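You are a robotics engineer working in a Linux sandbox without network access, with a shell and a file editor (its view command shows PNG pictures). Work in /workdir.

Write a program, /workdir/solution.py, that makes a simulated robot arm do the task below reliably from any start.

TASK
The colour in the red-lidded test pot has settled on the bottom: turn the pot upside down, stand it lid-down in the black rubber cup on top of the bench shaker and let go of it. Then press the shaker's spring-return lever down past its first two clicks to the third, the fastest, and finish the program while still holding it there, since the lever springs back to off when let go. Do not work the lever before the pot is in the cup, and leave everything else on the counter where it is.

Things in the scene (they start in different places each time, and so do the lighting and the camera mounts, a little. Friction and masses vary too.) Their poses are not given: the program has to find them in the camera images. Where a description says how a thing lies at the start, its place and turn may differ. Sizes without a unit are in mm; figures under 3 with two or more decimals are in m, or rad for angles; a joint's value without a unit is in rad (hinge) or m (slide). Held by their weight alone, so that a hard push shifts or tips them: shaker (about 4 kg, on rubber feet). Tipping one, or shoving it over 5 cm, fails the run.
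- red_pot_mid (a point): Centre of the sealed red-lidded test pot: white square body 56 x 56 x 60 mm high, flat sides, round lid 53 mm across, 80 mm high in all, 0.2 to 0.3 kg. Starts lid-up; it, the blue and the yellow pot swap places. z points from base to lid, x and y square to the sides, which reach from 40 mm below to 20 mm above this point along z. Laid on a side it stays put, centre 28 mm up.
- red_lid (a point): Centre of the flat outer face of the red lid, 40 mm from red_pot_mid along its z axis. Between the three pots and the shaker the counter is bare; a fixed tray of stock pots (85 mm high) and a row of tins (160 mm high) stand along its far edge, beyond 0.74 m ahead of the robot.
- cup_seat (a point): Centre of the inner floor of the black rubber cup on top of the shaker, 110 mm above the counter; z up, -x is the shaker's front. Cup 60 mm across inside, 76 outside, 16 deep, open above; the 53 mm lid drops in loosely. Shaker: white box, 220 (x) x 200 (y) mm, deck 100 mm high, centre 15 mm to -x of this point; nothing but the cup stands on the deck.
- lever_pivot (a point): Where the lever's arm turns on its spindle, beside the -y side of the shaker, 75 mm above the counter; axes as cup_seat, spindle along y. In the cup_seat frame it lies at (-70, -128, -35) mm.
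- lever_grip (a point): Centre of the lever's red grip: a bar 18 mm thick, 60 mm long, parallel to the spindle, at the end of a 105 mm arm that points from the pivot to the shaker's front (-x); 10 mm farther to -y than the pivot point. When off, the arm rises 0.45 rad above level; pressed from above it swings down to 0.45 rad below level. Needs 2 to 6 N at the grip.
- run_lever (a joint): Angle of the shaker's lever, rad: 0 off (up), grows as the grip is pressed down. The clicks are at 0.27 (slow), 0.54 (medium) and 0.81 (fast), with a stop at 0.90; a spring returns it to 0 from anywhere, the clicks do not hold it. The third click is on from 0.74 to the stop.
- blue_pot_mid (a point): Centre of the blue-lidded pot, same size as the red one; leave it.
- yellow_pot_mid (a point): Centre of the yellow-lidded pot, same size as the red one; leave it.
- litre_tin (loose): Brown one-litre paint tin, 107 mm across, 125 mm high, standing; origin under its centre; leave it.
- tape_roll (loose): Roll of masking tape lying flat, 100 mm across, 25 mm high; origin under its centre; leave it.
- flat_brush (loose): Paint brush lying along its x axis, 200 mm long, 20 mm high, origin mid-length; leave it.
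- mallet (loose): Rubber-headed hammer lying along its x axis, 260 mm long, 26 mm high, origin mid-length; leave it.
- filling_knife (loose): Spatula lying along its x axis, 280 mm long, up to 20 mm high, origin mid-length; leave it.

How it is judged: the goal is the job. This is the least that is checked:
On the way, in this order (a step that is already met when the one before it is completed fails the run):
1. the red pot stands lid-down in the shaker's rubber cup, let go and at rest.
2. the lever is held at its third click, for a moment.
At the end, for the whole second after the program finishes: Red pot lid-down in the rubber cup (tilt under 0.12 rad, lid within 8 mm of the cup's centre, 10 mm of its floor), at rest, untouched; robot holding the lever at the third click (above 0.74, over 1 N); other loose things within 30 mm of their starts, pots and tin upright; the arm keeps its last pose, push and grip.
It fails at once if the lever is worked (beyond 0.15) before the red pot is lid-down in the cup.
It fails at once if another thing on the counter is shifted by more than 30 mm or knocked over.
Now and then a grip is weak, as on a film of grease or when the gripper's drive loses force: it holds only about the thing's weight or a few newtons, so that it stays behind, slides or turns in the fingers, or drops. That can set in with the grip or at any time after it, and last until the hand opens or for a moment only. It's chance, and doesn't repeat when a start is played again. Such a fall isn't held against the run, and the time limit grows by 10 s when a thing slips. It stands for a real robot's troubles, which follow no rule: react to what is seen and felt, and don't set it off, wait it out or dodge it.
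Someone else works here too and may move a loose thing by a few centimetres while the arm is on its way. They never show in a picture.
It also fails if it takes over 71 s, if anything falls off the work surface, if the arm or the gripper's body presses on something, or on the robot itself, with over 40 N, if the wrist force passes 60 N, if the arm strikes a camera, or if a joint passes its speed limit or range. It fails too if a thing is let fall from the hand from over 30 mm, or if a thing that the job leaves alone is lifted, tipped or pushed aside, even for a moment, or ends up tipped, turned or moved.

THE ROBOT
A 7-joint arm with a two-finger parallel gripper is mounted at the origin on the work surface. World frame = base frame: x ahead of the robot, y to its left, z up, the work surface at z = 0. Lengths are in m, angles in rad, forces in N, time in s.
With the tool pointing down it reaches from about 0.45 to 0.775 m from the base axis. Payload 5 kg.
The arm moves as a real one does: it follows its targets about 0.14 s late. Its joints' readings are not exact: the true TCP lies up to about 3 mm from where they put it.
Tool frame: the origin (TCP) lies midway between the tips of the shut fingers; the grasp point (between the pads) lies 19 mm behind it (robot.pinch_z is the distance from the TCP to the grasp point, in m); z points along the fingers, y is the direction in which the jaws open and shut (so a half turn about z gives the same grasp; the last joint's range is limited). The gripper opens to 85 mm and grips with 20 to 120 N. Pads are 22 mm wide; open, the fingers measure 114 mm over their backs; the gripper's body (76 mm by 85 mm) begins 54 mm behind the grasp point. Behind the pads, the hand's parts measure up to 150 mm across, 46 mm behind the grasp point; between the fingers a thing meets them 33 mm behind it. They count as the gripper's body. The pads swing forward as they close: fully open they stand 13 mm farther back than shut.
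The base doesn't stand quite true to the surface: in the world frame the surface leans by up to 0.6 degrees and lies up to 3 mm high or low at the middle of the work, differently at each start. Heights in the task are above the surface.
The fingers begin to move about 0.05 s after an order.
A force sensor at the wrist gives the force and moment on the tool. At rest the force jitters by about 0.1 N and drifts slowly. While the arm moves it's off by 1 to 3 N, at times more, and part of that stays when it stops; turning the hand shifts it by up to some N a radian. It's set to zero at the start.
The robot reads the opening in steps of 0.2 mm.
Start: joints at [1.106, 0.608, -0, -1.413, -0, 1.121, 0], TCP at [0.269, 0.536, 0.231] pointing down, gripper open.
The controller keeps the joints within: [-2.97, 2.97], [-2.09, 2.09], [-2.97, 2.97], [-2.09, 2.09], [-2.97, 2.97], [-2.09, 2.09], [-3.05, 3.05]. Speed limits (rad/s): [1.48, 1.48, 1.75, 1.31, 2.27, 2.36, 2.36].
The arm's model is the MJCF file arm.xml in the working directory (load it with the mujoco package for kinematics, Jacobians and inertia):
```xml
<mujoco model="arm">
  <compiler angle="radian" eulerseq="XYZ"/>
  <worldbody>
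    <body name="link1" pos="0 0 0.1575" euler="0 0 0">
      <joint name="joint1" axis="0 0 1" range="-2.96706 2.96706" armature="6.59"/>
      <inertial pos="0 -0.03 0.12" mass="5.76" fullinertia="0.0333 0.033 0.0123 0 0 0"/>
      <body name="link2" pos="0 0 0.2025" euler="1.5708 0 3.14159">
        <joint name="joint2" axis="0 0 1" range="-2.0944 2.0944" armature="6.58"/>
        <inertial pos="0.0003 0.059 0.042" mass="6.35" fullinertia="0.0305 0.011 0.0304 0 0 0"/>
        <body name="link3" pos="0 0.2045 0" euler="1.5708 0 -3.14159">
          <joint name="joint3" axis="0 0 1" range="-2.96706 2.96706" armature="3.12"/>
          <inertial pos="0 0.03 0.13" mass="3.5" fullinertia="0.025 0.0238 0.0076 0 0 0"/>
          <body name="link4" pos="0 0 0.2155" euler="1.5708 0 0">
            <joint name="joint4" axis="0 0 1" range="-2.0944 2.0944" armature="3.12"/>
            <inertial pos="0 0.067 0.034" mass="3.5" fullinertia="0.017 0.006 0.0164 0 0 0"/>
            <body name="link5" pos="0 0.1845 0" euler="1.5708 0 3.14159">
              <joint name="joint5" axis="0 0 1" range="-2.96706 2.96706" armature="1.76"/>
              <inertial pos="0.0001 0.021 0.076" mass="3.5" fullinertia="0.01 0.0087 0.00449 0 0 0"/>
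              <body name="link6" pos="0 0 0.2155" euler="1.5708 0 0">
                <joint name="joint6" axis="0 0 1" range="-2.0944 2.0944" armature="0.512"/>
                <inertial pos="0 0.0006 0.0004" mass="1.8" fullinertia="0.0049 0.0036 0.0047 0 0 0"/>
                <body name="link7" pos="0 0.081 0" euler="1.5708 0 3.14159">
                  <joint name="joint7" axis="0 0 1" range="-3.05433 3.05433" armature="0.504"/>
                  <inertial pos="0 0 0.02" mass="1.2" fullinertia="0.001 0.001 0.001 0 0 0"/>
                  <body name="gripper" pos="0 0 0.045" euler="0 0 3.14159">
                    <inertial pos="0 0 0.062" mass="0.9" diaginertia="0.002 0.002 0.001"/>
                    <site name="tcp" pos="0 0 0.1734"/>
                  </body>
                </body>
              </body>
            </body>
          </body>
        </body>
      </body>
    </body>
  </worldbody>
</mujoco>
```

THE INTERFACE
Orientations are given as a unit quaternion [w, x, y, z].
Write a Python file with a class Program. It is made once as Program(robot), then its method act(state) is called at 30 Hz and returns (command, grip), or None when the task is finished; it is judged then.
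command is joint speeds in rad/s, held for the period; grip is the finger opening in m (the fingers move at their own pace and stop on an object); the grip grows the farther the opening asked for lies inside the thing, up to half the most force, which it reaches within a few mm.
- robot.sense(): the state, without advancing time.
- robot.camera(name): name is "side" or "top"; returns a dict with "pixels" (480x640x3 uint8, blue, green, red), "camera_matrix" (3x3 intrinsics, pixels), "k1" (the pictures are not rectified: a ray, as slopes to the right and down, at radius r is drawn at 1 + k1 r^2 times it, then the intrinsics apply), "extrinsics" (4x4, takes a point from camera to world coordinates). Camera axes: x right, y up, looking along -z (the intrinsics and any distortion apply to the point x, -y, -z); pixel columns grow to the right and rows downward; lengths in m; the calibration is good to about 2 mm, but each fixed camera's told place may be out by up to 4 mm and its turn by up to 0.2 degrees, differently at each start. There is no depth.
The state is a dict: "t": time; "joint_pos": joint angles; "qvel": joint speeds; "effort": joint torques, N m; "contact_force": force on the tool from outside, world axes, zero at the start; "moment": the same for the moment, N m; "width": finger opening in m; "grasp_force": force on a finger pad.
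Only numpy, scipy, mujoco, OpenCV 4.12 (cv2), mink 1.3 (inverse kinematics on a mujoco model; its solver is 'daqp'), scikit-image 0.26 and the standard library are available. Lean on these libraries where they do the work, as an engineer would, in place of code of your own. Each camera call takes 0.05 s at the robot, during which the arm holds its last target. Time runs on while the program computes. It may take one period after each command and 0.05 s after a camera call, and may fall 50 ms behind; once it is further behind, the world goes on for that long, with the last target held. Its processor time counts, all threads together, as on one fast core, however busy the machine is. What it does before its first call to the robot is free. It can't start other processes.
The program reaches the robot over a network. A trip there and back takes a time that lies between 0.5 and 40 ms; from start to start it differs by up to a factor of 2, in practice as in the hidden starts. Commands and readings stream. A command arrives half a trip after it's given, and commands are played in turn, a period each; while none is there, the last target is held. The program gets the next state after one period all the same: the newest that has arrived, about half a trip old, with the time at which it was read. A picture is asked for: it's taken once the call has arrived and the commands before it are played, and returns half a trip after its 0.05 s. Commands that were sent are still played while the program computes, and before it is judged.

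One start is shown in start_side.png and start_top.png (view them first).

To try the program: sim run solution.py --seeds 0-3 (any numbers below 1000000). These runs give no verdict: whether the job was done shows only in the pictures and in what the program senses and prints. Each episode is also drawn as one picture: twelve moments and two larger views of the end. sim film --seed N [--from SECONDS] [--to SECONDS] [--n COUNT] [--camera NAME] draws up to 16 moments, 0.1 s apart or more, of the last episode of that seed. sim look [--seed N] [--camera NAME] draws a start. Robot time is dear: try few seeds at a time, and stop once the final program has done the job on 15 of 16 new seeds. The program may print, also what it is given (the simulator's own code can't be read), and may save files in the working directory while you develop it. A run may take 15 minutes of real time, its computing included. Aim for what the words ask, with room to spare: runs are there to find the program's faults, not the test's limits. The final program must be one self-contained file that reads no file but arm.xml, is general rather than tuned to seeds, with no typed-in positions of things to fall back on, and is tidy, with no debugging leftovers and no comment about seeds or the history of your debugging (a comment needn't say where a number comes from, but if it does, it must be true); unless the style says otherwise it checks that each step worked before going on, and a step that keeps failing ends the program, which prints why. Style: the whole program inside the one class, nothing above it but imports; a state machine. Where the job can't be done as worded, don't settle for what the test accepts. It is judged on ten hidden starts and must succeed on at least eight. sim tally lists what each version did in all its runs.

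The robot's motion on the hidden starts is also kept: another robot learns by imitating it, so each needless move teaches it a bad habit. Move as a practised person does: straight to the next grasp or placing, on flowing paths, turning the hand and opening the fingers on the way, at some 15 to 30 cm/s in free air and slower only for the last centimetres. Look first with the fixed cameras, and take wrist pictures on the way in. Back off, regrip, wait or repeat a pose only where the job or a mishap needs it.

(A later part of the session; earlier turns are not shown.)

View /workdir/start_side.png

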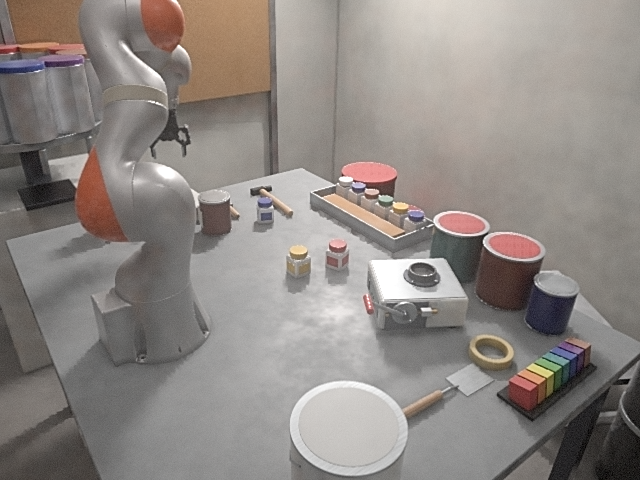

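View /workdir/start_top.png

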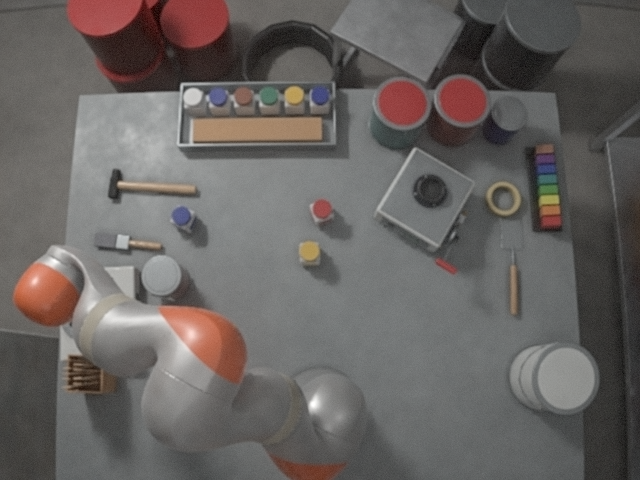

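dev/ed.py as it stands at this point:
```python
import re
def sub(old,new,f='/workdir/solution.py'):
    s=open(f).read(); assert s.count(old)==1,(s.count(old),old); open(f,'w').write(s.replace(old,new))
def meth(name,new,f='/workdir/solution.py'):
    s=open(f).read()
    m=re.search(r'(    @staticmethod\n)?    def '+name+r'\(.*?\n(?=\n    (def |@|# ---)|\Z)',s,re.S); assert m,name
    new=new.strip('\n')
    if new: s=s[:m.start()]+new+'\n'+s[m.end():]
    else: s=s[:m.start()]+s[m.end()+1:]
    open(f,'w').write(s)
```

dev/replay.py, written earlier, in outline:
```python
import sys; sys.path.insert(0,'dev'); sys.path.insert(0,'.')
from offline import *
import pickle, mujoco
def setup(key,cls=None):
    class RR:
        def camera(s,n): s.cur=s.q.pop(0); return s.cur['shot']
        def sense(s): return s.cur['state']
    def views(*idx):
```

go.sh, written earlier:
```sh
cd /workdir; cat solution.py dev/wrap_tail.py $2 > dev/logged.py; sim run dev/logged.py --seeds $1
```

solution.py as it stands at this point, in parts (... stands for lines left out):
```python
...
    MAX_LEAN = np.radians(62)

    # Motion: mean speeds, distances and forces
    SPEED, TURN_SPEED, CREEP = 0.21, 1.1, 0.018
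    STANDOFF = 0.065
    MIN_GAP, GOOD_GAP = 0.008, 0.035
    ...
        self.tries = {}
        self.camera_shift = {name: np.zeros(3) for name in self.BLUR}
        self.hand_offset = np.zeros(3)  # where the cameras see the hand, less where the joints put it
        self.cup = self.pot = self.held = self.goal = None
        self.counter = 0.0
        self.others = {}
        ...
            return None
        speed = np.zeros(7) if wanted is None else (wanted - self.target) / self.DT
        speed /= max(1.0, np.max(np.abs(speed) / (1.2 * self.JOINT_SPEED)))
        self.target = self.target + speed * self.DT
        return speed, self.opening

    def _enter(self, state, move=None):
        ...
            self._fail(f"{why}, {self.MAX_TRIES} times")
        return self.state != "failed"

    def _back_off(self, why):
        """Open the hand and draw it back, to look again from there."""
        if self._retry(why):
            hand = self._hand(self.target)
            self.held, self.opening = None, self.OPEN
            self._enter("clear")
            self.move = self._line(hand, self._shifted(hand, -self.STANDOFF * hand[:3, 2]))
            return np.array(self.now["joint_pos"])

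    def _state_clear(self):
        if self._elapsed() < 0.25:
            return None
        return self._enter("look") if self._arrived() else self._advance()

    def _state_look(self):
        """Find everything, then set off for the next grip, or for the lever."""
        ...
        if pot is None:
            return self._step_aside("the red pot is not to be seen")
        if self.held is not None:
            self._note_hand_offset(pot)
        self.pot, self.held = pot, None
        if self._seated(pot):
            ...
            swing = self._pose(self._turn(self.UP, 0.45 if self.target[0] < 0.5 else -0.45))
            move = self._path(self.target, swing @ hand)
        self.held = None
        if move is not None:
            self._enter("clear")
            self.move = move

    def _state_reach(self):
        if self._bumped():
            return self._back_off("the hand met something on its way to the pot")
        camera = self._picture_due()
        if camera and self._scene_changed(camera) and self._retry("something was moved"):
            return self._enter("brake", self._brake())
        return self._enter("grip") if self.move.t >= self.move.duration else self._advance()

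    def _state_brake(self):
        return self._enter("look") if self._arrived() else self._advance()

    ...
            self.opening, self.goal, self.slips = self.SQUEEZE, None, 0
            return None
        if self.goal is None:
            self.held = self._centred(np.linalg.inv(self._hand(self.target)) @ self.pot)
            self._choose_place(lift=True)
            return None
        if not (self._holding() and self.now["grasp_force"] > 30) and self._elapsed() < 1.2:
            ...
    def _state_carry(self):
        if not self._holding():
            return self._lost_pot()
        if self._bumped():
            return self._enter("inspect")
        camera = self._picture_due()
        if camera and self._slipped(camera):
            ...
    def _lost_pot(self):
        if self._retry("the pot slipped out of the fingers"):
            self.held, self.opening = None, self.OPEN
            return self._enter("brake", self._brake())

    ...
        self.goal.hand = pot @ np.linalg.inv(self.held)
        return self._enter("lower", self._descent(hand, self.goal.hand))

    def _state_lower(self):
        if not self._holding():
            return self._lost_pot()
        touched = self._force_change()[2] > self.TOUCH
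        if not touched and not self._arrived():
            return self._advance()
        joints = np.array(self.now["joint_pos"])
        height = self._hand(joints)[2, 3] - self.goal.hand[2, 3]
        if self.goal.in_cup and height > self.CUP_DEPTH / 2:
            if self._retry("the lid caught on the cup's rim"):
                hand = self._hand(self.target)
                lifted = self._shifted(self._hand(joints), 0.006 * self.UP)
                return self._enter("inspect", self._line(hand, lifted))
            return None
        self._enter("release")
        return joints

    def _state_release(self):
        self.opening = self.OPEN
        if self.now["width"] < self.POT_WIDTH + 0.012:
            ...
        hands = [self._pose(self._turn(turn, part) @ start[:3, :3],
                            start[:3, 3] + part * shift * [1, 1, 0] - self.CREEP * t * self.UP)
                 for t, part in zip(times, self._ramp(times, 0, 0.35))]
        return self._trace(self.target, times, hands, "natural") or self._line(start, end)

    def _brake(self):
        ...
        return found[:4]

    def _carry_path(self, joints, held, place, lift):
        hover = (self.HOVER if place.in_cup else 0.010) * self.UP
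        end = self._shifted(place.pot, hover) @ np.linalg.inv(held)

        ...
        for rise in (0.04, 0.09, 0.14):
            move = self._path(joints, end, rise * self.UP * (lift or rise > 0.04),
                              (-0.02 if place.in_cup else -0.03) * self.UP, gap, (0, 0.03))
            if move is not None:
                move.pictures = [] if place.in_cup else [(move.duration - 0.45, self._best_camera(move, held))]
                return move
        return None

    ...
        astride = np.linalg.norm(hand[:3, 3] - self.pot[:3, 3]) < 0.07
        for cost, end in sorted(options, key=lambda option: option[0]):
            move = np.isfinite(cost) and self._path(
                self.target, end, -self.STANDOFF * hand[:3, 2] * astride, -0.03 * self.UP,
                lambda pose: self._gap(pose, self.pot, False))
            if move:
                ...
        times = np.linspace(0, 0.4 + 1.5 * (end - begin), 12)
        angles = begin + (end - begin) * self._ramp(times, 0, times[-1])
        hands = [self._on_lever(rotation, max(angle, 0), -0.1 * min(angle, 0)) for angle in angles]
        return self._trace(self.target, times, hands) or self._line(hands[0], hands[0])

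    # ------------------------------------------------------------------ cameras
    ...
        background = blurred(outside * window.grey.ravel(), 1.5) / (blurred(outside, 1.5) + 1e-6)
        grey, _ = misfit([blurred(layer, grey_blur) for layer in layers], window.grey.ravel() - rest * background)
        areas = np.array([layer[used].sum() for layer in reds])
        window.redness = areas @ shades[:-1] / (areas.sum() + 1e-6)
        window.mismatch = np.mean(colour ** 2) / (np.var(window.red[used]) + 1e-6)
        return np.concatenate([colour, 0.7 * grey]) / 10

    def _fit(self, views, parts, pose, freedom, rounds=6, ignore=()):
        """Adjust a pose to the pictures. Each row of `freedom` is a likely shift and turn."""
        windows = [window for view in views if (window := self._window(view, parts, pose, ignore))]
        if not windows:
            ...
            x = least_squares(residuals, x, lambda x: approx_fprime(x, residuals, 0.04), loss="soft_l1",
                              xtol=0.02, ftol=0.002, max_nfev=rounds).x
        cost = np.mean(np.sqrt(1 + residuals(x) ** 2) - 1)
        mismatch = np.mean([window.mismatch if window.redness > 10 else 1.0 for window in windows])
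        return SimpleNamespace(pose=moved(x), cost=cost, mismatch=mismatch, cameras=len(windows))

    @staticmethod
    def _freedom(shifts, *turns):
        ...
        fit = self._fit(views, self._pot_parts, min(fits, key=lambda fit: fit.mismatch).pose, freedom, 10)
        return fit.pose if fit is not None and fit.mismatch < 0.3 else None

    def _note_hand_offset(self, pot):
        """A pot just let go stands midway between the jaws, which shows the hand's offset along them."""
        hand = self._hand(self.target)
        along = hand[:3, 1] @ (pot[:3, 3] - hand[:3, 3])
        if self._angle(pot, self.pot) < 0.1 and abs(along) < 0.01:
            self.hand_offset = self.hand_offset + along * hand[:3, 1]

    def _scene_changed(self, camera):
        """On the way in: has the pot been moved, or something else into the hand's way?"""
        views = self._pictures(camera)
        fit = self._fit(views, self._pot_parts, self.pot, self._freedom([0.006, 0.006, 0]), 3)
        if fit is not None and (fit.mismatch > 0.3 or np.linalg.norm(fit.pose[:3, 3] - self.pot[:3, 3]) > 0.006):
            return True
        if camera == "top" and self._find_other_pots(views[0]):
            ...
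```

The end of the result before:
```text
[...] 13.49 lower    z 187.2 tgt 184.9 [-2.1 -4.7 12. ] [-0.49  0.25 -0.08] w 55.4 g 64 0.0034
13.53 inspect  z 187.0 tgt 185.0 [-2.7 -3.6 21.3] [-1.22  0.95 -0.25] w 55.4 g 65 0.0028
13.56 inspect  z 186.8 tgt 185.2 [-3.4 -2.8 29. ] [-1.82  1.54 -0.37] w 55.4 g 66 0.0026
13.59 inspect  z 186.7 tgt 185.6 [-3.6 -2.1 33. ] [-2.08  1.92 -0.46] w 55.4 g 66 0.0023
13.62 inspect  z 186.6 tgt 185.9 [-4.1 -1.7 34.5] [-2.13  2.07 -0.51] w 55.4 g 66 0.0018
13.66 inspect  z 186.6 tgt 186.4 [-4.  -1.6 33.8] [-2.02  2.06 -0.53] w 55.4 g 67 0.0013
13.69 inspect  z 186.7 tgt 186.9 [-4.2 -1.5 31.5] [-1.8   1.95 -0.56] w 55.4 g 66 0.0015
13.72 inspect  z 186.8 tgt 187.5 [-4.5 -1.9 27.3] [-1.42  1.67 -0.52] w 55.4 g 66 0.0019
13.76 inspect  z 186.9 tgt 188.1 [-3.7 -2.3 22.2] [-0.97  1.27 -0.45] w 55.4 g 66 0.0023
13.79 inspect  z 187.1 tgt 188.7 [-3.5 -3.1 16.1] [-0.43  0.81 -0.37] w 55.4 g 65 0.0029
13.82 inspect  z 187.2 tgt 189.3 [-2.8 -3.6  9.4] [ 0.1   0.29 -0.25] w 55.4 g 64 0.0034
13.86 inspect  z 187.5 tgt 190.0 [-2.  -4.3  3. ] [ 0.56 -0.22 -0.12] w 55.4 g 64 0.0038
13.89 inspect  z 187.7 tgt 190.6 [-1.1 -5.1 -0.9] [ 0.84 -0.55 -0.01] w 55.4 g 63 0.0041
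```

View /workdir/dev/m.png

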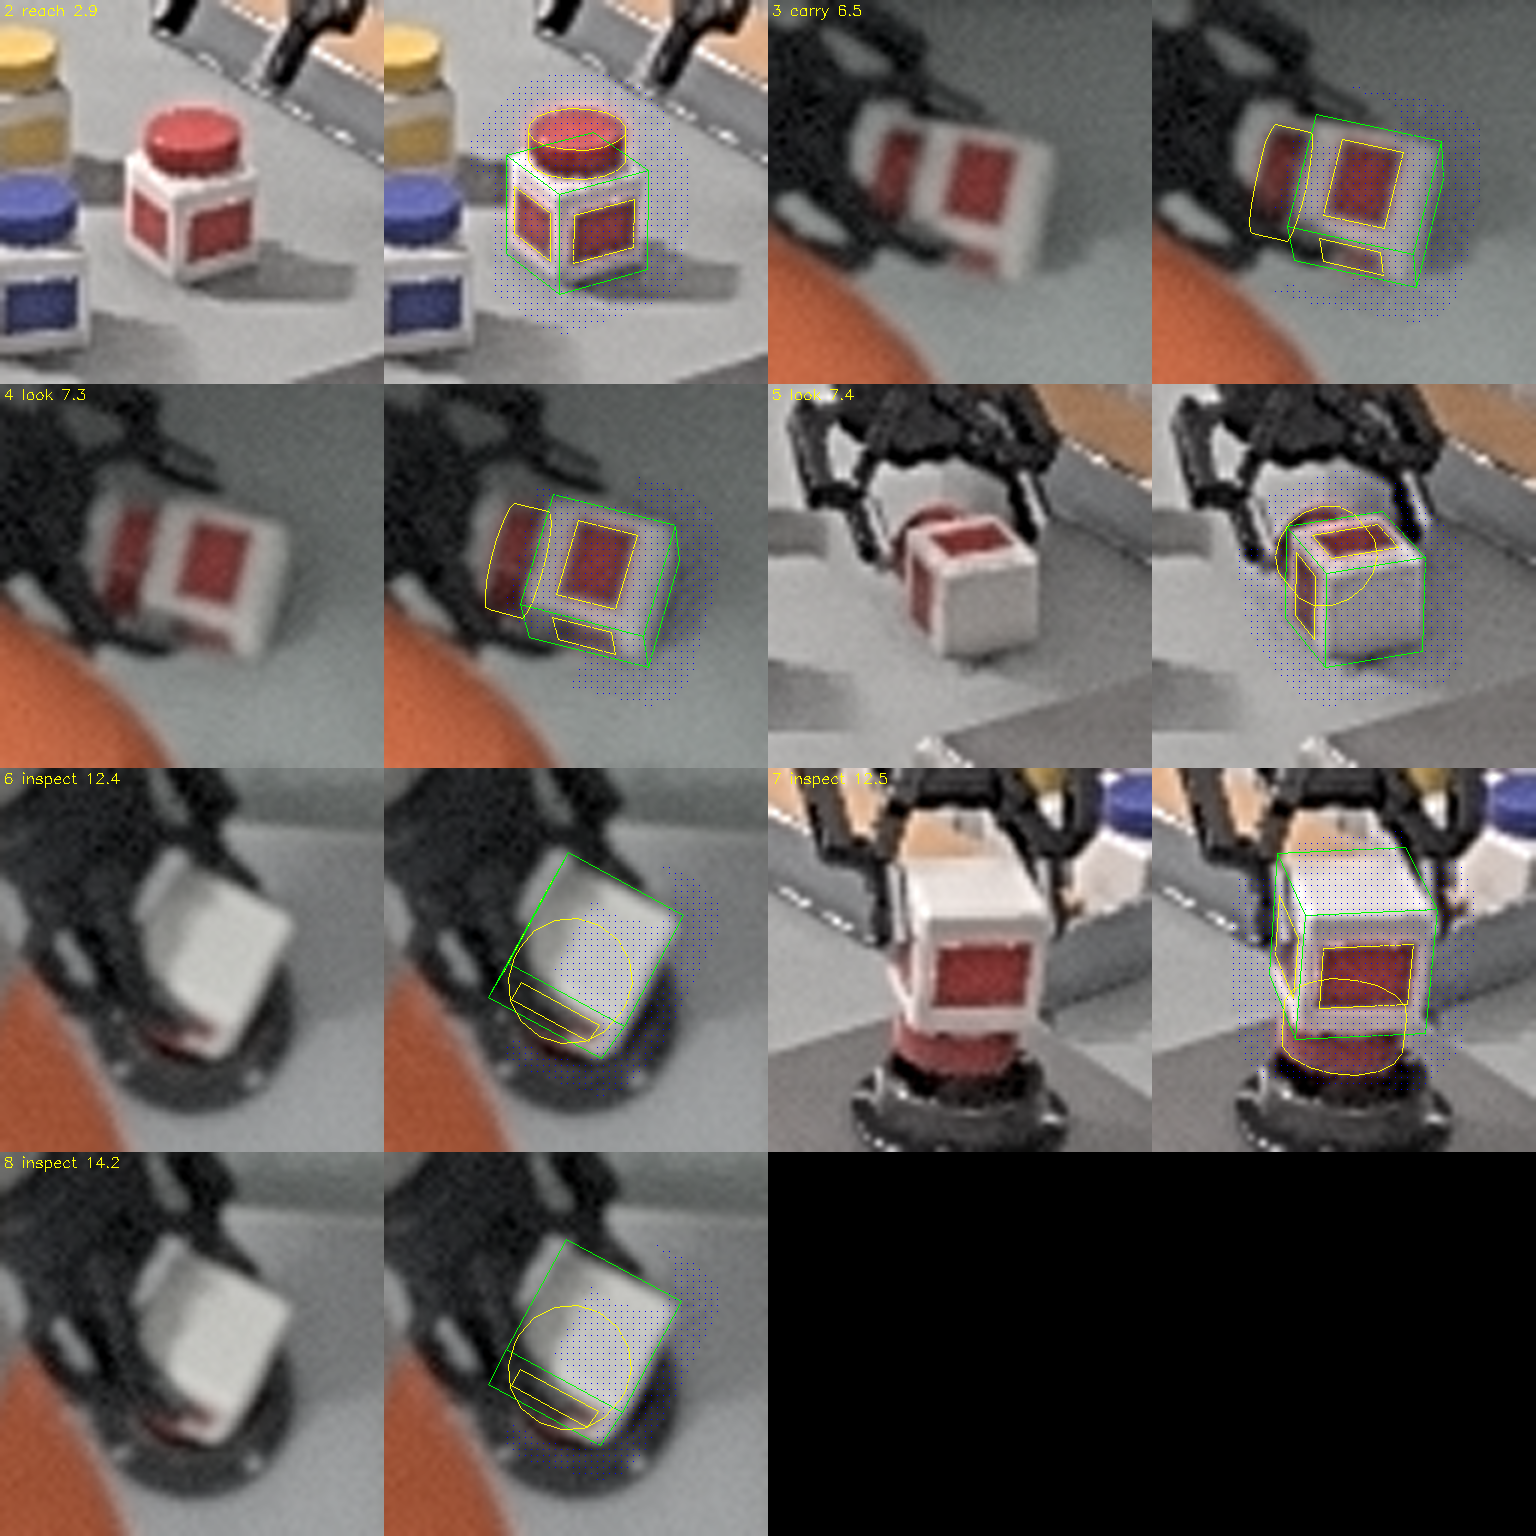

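```bash
cd /workdir; cat > dev/e3.py <<'E'
from ed import *
sub('''        window.redness = areas @ shades[:-1] / (areas.sum() + 1e-6)
        window.mismatch = np.mean(colour ** 2) / (np.var(window.red[used]) + 1e-6)
''','''        window.red_area = areas.sum()
        is_red = areas @ shades[:-1] > 10 * window.red_area
        window.mismatch = np.mean(colour ** 2) / np.var(window.red[used]) if is_red else 1.0
''')
sub('''        mismatch = np.mean([window.mismatch if window.redness > 10 else 1.0 for window in windows])
        return SimpleNamespace(pose=moved(x), cost=cost, mismatch=mismatch, cameras=len(windows))
''','''        areas = np.array([window.red_area for window in windows])
        if any(window.is_red.any() for window in windows) and areas.sum() < 25:
            return None
        mismatch = areas @ [window.mismatch for window in windows] / (areas.sum() + 1e-6)
        return SimpleNamespace(pose=moved(x), cost=cost, mismatch=mismatch, cameras=len(windows))
''')
sub('''        """Adjust a pose to the pictures. Each row of `freedom` is a likely shift and turn."""''',
'''        """Adjust a pose to the pictures; None if too little of the thing would show.

        Each row of `freedom` is a likely shift and turn. The result's `mismatch` is the share of
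        the red in the pictures that the pose leaves unexplained.
        """''')
meth('_note_hand_offset','''
    def _note_hand_offset(self, pot):
        """Learn the hand's offset from where a pot turned in the hand came to rest.

        The offset counts once at the placing and once, turned and centred by the jaws, at the grip.
        """
        error = pot[:3, 3] - self.pot[:3, 3]
        if self.slips or self._angle(pot, self.pot) > 0.1 or np.linalg.norm(error) > 0.02:
            return
        effect = np.eye(3) - self._hand(self.target)[:3, :3] @ np.diag([1, 0, 1]) @ self.gripped[:3, :3].T
        self.hand_offset = self.hand_offset + np.linalg.solve(effect.T @ effect + 0.15 * np.eye(3), effect.T @ error)
''')
sub('''            self.held = self._centred(np.linalg.inv(self._hand(self.target)) @ self.pot)
''','''            self.gripped = self._hand(self.target)
            self.held = self._centred(np.linalg.inv(self.gripped) @ self.pot)
''')
sub('self.cup = self.pot = self.held = self.goal = None','self.cup = self.pot = self.goal = None\n        self.gripped = self.held = None # the hand\'s pose at the grip, the pot\'s pose in the hand')
sub('''        self.target = self.target + speed * self.DT
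''','''        self.target = self.target + speed * self.DT
''')
meth('_state_lower','''
    def _state_lower(self):
        if not self._holding():
            return self._lost_pot()
        if self._force_change()[2] < self.TOUCH and not self._arrived():
            return self._advance()
        joints = np.array(self.now["joint_pos"])
        hand = self._hand(joints)
        if self.goal.in_cup and hand[2, 3] - self.goal.hand[2, 3] > self.CUP_DEPTH / 2:
            if self._retry("the lid caught on the cup's rim"):
                self.target, commanded = joints, self.target
                lift = self._line(hand, self._shifted(hand, 0.006 * self.UP))
                self.target = commanded
                return self._enter("inspect", lift)
            return None
        self._enter("release")
        return joints
''')
meth('_line','''
    def _line(self, joints, shift):
        """A short straight move; a standstill if it is out of reach."""
        start = self._hand(joints)
        times, hands = self._blend(start, self._shifted(start, shift), np.zeros(3), np.zeros(3), 0)
        return self._trace(joints, times, hands) or self._trace(joints, times[:2], [start] * 2)
''')
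sub('''                self.target, commanded = joints, self.target
                lift = self._line(hand, self._shifted(hand, 0.006 * self.UP))
                self.target = commanded
                return self._enter("inspect", lift)
''','''                return self._enter("inspect", self._line(joints, 0.006 * self.UP))
''')
sub('or self._line(start, end)','or self._line(self.target, shift)')
sub('or self._line(hands[0], hands[0])','or self._line(self.target, np.zeros(3))')
meth('_back_off','''
    def _back_off(self, why):
        """Open the hand and draw it back, to look again from there."""
        if not self._retry(why):
            return None
        joints = np.array(self.now["joint_pos"])
        self.held, self.opening = None, self.OPEN
        return self._enter("clear", self._line(joints, -self.STANDOFF * self._hand(joints)[:3, 2]))
''')
meth('_state_clear','''
    def _state_clear(self):
        """Finish a move that makes way, then look."""
        return self._enter("look") if self._arrived() else self._advance()
''')
meth('_state_brake','')
s=open('/workdir/solution.py').read().replace('_enter("brake"','_enter("clear"'); open('/workdir/solution.py','w').write(s)
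sub('''        if move is not None:
            self._enter("clear")
            self.move = move
''','''        return self._enter("clear", move)
''')
sub('''        if self._bumped():
            return self._enter("inspect")
''','''        landing = not self.goal.in_cup and self.move.t > self.move.duration - 0.3
        if landing and self._force_change()[2] > 2 * self.TOUCH:
            self._enter("release")
            return np.array(self.now["joint_pos"])
        if self._bumped():
            return self._enter("inspect", self._line(np.array(self.now["joint_pos"]), 0.01 * self.UP))
''')
sub('else 0.010) * self.UP','else 0.015) * self.UP')
sub('0.21, 1.1, 0.018','0.21, 1.1, 0.017')
sub('self.target, end, -self.STANDOFF * hand[:3, 2] * astride, -0.03 * self.UP,','self.target, end, self.STANDOFF * self.UP * astride, -0.03 * self.UP,')
E
cd dev; python e3.py; cd ..; OMP_NUM_THREADS=1 python dev/offline.py | grep -iE "lever|NO" | cut -c1-150;  bash dev/go.sh 0-2
```

```text
    lever T=2.0 v 0.63 at [ 0.365 -0.356  0.168] lean az  -44 tilt  0 gap  0 zmax 0.22 trav [0.7 0.5 0.  0.5 0.8 0.7 0.4] side
    lever T=1.8 v 0.71 at [ 0.417 -0.437  0.167] lean az  -46 tilt  0 gap  0 zmax 0.22 trav [0.7 0.4 0.  0.2 0.8 0.5 0.3] side
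    lever T=2.3 v 0.64 at [ 0.364 -0.334  0.169] lean az  -43 tilt  0 gap  0 zmax 0.25 trav [0.6 0.6 0.  0.8 0.9 0.8 0.8] side
    lever T=1.8 v 0.61 at [ 0.506 -0.448  0.168] lean az  -42 tilt  0 gap  0 zmax 0.22 trav [0.6 0.3 0.  0.3 0.7 0.5 0.2] side
    lever T=2.0 v 0.57 at [ 0.455 -0.384  0.169] lean az  -40 tilt  0 gap  0 zmax 0.23 trav [0.7 0.4 0.  0.3 0.9 0.5 0.3] side
    lever T=2.2 v 0.56 at [ 0.313 -0.333  0.168] lean az  -47 tilt  0 gap  0 zmax 0.23 trav [0.7 0.6 0.  0.6 0.8 0.7 0.5] side
    lever T=1.8 v 0.71 at [ 0.408 -0.434  0.17 ] lean az  -47 tilt  0 gap  0 zmax 0.22 trav [0.7 0.4 0.  0.2 0.8 0.6 0.3] side
    lever T=1.9 v 0.60 at [ 0.404 -0.386  0.169] lean az  -44 tilt  0 gap  0 zmax 0.22 trav [0.7 0.4 0.  0.4 0.7 0.6 0.3] side
    lever T=2.3 v 0.70 at [ 0.364 -0.248  0.167] lean az  -34 tilt  0 gap  0 zmax 0.33 trav [0.2 0.8 0.  1.  0.2 1.1 0.8] side
    lever T=2.3 v 0.51 at [ 0.391 -0.276  0.168] lean az  -35 tilt  0 gap  0 zmax 0.23 trav [0.7 0.6 0.  0.5 0.9 0.7 0.5] side
    lever T=2.0 v 0.59 at [ 0.367 -0.407  0.169] lean az  -48 tilt  0 gap  0 zmax 0.23 trav [0.7 0.5 0.  0.4 0.9 0.6 0.3] side
    lever T=1.9 v 0.68 at [ 0.474 -0.273  0.169] lean az  -30 tilt  0 gap  0 zmax 0.22 trav [0.7 0.5 0.  0.4 0.8 0.7 0.3] side
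    lever T=2.1 v 0.56 at [ 0.418 -0.251  0.169] lean az  -31 tilt  0 gap  0 zmax 0.23 trav [0.7 0.6 0.  0.6 0.8 0.7 0.4] side
    lever T=2.3 v 0.48 at [ 0.418 -0.337  0.168] lean az  -39 tilt  0 gap  0 zmax 0.23 trav [0.7 0.5 0.  0.5 0.9 0.6 0.5] side
    lever T=2.2 v 0.67 at [ 0.53  -0.319  0.168] lean az -147 tilt  9 gap  0 zmax 0.25 trav [0.2 0.6 0.  0.8 0.4 1.1 1.2] side
    lever T=2.2 v 0.56 at [ 0.34  -0.304  0.167] lean az  -42 tilt  0 gap  0 zmax 0.23 trav [0.6 0.6 0.  0.7 0.7 0.7 0.6] side
    lever T=2.0 v 0.65 at [ 0.418 -0.228  0.17 ] lean az  -29 tilt  0 gap  0 zmax 0.23 trav [0.8 0.5 0.  0.5 0.8 0.8 0.4] side
    lever T=2.0 v 0.66 at [ 0.32  -0.327  0.168] lean az  -46 tilt  0 gap  0 zmax 0.28 trav [0.6 0.7 0.  0.7 0.9 0.8 0.4] side
    lever T=1.8 v 0.63 at [ 0.407 -0.379  0.169] lean az  -43 tilt  0 gap  0 zmax 0.22 trav [0.7 0.4 0.  0.4 0.7 0.6 0.3] side
    lever T=2.1 v 0.54 at [ 0.303 -0.353  0.168] lean az  -49 tilt  0 gap  0 zmax 0.23 trav [0.7 0.5 0.  0.5 0.8 0.6 0.4] side
    lever T=2.2 v 0.66 at [ 0.365 -0.279  0.169] lean az  -38 tilt  0 gap  0 zmax 0.23 trav [0.7 0.7 0.  0.8 0.8 0.9 0.6] side
    lever T=1.8 v 0.70 at [ 0.374 -0.308  0.167] lean az  -39 tilt  0 gap  0 zmax 0.25 trav [0.8 0.5 0.  0.4 0.6 0.7 0.2] side
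    lever T=1.9 v 0.64 at [ 0.411 -0.399  0.169] lean az  -44 tilt  0 gap  0 zmax 0.22 trav [0.7 0.5 0.  0.4 0.8 0.7 0.3] side
    lever T=2.3 v 0.71 at [ 0.34  -0.264  0.168] lean az -109 tilt 11 gap  0 zmax 0.33 trav [0.4 0.8 0.  1.  0.2 1.  1. ] side
seed 0: ran (21.42 s, 0.55 s of it while the program computed)
  peaks (forces smoothed over 0.04 s; joint_speed as a share of its limit): {'wrist_N': 22.05, 'joint_speed': 0.71}
  printed:
     0.00 look>reach cpu 0.42 pot [0.593 0.147 0.04 ] zz 1.00 off [0. 0. 0.]
        fit reach ['side'] d= [0.7 0.7 0. ] ang 0.000 mis 0.008 cams 1
     3.70 reach>grip cpu 0.00 
     4.03 grip>carry cpu 0.00 w 0.0550 f 64
        fit carry ['top'] d= [ 4.8  6.1 -2.8] ang 0.028 mis 0.009 cams 1
     6.88 carry>lower cpu 0.00 
     7.35 lower>release cpu 0.00 height 9.5 dF [-0.9  3.5 16.1]
     7.55 release>look cpu 0.00 
     7.58 look>reach cpu 0.08 pot [0.625 0.1   0.028] zz -0.00 off [ 4.1  1.4 -4.6]
     9.85 reach>grip cpu 0.00 
    10.18 grip>carry cpu 0.00 w 0.0554 f 62
    12.65 carry>inspect cpu 0.00 
        fit inspect ['top', 'side'] d= [ 0.1  0.1 -1.2] ang 0.021 mis 0.073 cams 2
    12.68 inspect>lower cpu 0.05 
    14.45 lower>release cpu 0.00 height 0.9 dF [-0.7  2.7 16. ]
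    14.7 s: no clear way to the lever
    14.65 release>clear cpu 0.15 
    15.85 clear>look cpu 0.00 
    15.88 look>to_lever cpu 0.07 pot [ 0.541 -0.226  0.149] zz -1.00 off [ 4.1  1.4 -4.6]
    17.71 to_lever>press cpu 0.00 
    19.74 press>hold cpu 0.00 
    Done: the pot is in the cup and the lever is held at 0.88 rad with 4.1 N.
    20.07 hold>done cpu 0.01 
    log d662c2
seed 1: ran (21.09 s, 0.57 s of it while the program computed)
  peaks (forces smoothed over 0.04 s; joint_speed as a share of its limit): {'wrist_N': 20.58, 'joint_speed': 0.7}
  printed:
     0.00 look>reach cpu 0.46 pot [ 0.511 -0.005  0.037] zz 1.00 off [0. 0. 0.]
        fit reach ['top'] d= [-0.3  0.4  0. ] ang 0.000 mis 0.006 cams 1
     3.67 reach>grip cpu 0.00 
     3.99 grip>carry cpu 0.00 w 0.0550 f 62
        fit carry ['side'] d= [ 0.4  9.  -7. ] ang 0.002 mis 0.149 cams 1
     7.38 carry>lower cpu 0.00 
     8.01 lower>release cpu 0.00 height 6.4 dF [-4.3  1.7 16.4]
     8.21 release>look cpu 0.00 
     8.24 look>reach cpu 0.09 pot [0.578 0.232 0.023] zz 0.00 off [ 0.7  4.6 -4.2]
    10.08 reach>grip cpu 0.00 
    10.42 grip>carry cpu 0.00 w 0.0554 f 63
    13.45 carry>inspect cpu 0.00 
        fit inspect ['top', 'side'] d= [ 0.3  0.3 -0.3] ang 0.032 mis 0.097 cams 2
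    13.48 inspect>lower cpu 0.05 
    15.32 lower>release cpu 0.00 height 0.5 dF [0.6 0.2 6.2]
    15.53 release>to_lever cpu 0.02 
        fit to_lever ['side'] d= [ 2.1  1.9 -3.4] ang 0.000 mis 0.109 cams 1
    17.41 to_lever>press cpu 0.00 
    19.44 press>hold cpu 0.00 
    Done: the pot is in the cup and the lever is held at 0.87 rad with 4.5 N.
    19.74 hold>done cpu 0.01 
    log 9e22cd
seed 2: ran (22.69 s, 0.71 s of it while the program computed)
  peaks (forces smoothed over 0.04 s; joint_speed as a share of its limit): {'wrist_N': 20.7, 'joint_speed': 0.7}; upsets: ['red_pot was moved 19 mm at 3.0 s']
  printed:
     0.00 look>reach cpu 0.40 pot [0.658 0.033 0.042] zz 1.00 off [0. 0. 0.]
        fit reach ['side'] d= [5.9 5.  0. ] ang 0.000 mis 0.509 cams 1
    3.6 s: something was moved
     3.54 reach>clear cpu 0.02 
     4.03 clear>look cpu 0.00 
     4.06 look>reach cpu 0.29 pot [0.674 0.024 0.042] zz 1.00 off [0. 0. 0.]
        fit reach ['top'] d= [-0.5 -0.3  0. ] ang 0.000 mis 0.004 cams 1
     5.61 reach>grip cpu 0.00 
     5.94 grip>carry cpu 0.00 w 0.0550 f 63
        fit carry ['side'] d= [13.9  9.9 -2.6] ang 0.016 mis 0.087 cams 1
     8.86 carry>lower cpu 0.00 
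     9.89 lower>release cpu 0.00 height -0.3 dF [-1.5  3.8 14.7]
    10.09 release>look cpu 0.00 
    10.12 look>reach cpu 0.10 pot [0.626 0.013 0.03 ] zz -0.00 off [ 4.8 -0.3 -1.5]
    12.05 reach>grip cpu 0.00 
    12.38 grip>carry cpu 0.00 w 0.0554 f 63
    14.68 carry>inspect cpu 0.00 
        fit inspect ['top', 'side'] d= [1.8 2.3 1.3] ang 0.008 mis 0.057 cams 2
    14.72 inspect>lower cpu 0.05 
    16.79 lower>release cpu 0.00 height -2.0 dF [-0.6  3.8 12.9]
    16.99 release>to_lever cpu 0.02 
        fit to_lever ['side'] d= [ 2.9  2.8 -3. ] ang 0.000 mis 0.057 cams 1
    18.98 to_lever>press cpu 0.00 
    21.04 press>hold cpu 0.00 
    Done: the pot is in the cup and the lever is held at 0.92 rad with 4.2 N.
    21.34 hold>done cpu 0.01 
    log e57ab2
seed 0 drawn, picture: /workdir/pics/film_28_0.png
seed 1 drawn, picture: /workdir/pics/film_28_1.png
seed 2 drawn, picture: /workdir/pics/film_28_2.png
3 run
```

View /workdir/pics/film_28_2.png

```bash
cd /workdir; python dev/replay.py 9e22cd 12; python - <<'E'
import pickle,numpy as np,sys
sys.path.insert(0,'dev'); from replay import *
for key in ('d662c2','e57ab2'):
  L,p,views=setup(key); p.hand_offset=L['pics'][-1]['off']
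  for k in [k for k in L['ticks'] if k['phase'] in('press','hold')][::3]:
    h=p._hand(k['joint_pos']); z=h[2,3]-.0277-p.counter-.075
    print('%.2f %-8s'%(k['t'],k['phase']),'ang %.2f'%(.45-np.arcsin(z/.105)),k['contact_force'].round(1),k['moment'].round(2),'w %.1f'%(k['width']*1e3))
E
```

View /workdir/dev/m.png

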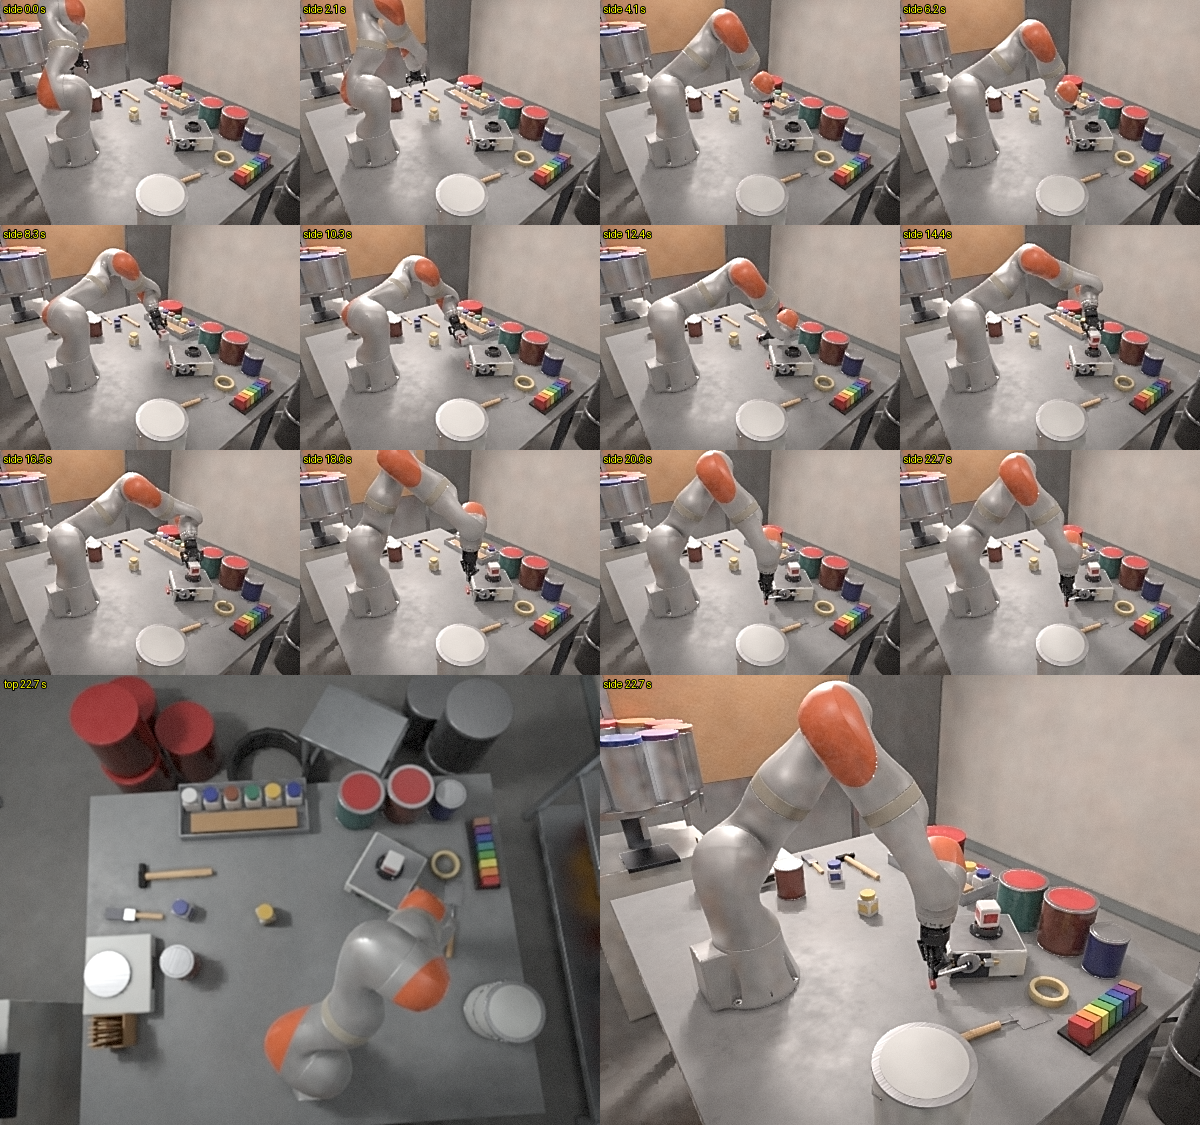

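```text
17.74 press    ang -0.24 [-3.9 -3.5 -0.4] [-0.1   0.11 -0.02] w 0.0
17.84 press    ang -0.23 [-3.4 -3.   0.2] [-0.1   0.12 -0.02] w 0.0
17.94 press    ang -0.21 [-3.5 -2.9  0.6] [-0.1   0.11 -0.02] w 0.0
18.04 press    ang -0.19 [-3.6 -3.4  0.5] [-0.11  0.11 -0.01] w 0.0
18.14 press    ang -0.15 [-4.5 -3.5  0.3] [-0.11  0.11 -0.03] w 0.0
18.24 press    ang -0.10 [-4.3 -4.3 -0.5] [-0.11  0.12 -0.02] w 0.0
18.34 press    ang -0.04 [-3.2 -3.4  1. ] [-0.12  0.1  -0.02] w 0.0
18.44 press    ang 0.03 [-4.1 -2.7  0.6] [-0.11  0.1  -0.02] w 0.0
18.54 press    ang 0.10 [-13.9  -2.7  10.5] [ 0.01  2.25 -0.02] w -0.0
18.64 press    ang 0.17 [-9.5 -1.8  5.4] [ 0.06  1.35 -0.01] w -0.0
18.74 press    ang 0.26 [-7.2 -3.2  5. ] [ 0.01  0.91 -0.02] w -0.0
18.84 press    ang 0.34 [-11.1  -1.5   6.3] [-0.02  1.52 -0.02] w -0.0
18.94 press    ang 0.42 [-7.6 -2.2  4.6] [ 0.    1.09 -0.  ] w -0.0
19.04 press    ang 0.50 [-7.6 -3.1  3.6] [ 0.02  0.84 -0.  ] w -0.0
19.14 press    ang 0.57 [-7.7 -3.4  4. ] [ 0.02  0.93 -0.02] w -0.0
19.24 press    ang 0.64 [-9.1 -2.7  4.7] [ 0.01  1.1  -0.03] w -0.0
19.34 press    ang 0.70 [-7.4 -3.4  2.4] [-0.02  0.95 -0.01] w -0.0
19.44 press    ang 0.75 [-6.9 -2.5  2.8] [-0.03  0.82 -0.02] w -0.0
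19.54 press    ang 0.79 [-6.3 -3.3  3.1] [-0.04  0.76 -0.02] w -0.0
19.64 press    ang 0.82 [-6.6 -2.5  3.2] [-0.03  0.83 -0.02] w -0.0
19.74 press    ang 0.83 [-7.2 -3.   3.5] [-0.04  0.9  -0.02] w -0.0
19.84 hold     ang 0.84 [-7.1 -3.   3.3] [-0.02  0.92 -0.01] w -0.0
19.94 hold     ang 0.84 [-7.  -2.8  3.6] [ 0.    0.89 -0.01] w -0.0
20.04 hold     ang 0.84 [-7.  -2.8  3.8] [ 0.01  0.89 -0.03] w -0.0
19.01 press    ang -0.24 [-0.7 -0.2 -0.8] [ 0.01 -0.   -0.02] w 0.0
19.11 press    ang -0.23 [-0.4 -0.5  0.3] [ 0.01 -0.   -0.01] w 0.0
19.21 press    ang -0.21 [-0.9 -0.3  0.4] [ 0.01 -0.01 -0.  ] w 0.0
19.31 press    ang -0.19 [-0.6 -0.6  0.3] [ 0.   -0.01 -0.01] w 0.0
19.41 press    ang -0.15 [-0.8 -0.3 -0.5] [ 0.01 -0.    0.  ] w 0.0
19.51 press    ang -0.10 [-0.3 -1.  -0.3] [ 0.02  0.   -0.02] w 0.0
19.61 press    ang -0.04 [-0.4 -1.6 -0. ] [ 0.   -0.02 -0.01] w 0.0
19.71 press    ang 0.03 [-0.7 -1.3  0.4] [ 0.01 -0.01 -0.01] w 0.0
19.81 press    ang 0.10 [-8.6  3.8 10. ] [0.94 1.72 0.02] w -0.0
19.91 press    ang 0.17 [-7.4  3.6  6. ] [0.87 1.14 0.02] w -0.0
20.01 press    ang 0.26 [-4.6  0.9  4.4] [0.61 0.72 0.  ] w 0.0
20.11 press    ang 0.34 [-5.   3.1  5.5] [0.73 0.96 0.01] w 0.0
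20.21 press    ang 0.42 [-4.3  3.9  4.6] [0.71 0.85 0.  ] w 0.0
20.31 press    ang 0.50 [-2.9  1.6  4. ] [0.55 0.62 0.  ] w 0.0
20.41 press    ang 0.57 [-3.4  1.9  3.4] [ 0.54  0.58 -0.02] w 0.0
20.51 press    ang 0.64 [-5.6  3.1  4.4] [0.69 0.83 0.01] w 0.0
20.61 press    ang 0.70 [-3.6  3.2  4. ] [ 0.56  0.68 -0.01] w 0.0
20.71 press    ang 0.75 [-2.4  2.6  3.1] [0.5  0.58 0.  ] w 0.0
20.81 press    ang 0.79 [-3.5  2.   2.8] [ 0.44  0.51 -0.01] w 0.0
20.91 press    ang 0.82 [-3.2  1.2  3. ] [0.41 0.47 0.  ] w 0.0
21.01 press    ang 0.83 [-3.1  2.   3.4] [ 0.47  0.58 -0.01] w 0.0
21.11 hold     ang 0.84 [-3.6  2.1  3.3] [ 0.51  0.6  -0.01] w 0.0
21.21 hold     ang 0.84 [-3.6  2.   3.4] [ 0.5   0.6  -0.01] w 0.0
21.31 hold     ang 0.84 [-3.5  2.   3.3] [ 0.5   0.6  -0.01] w 0.0
```

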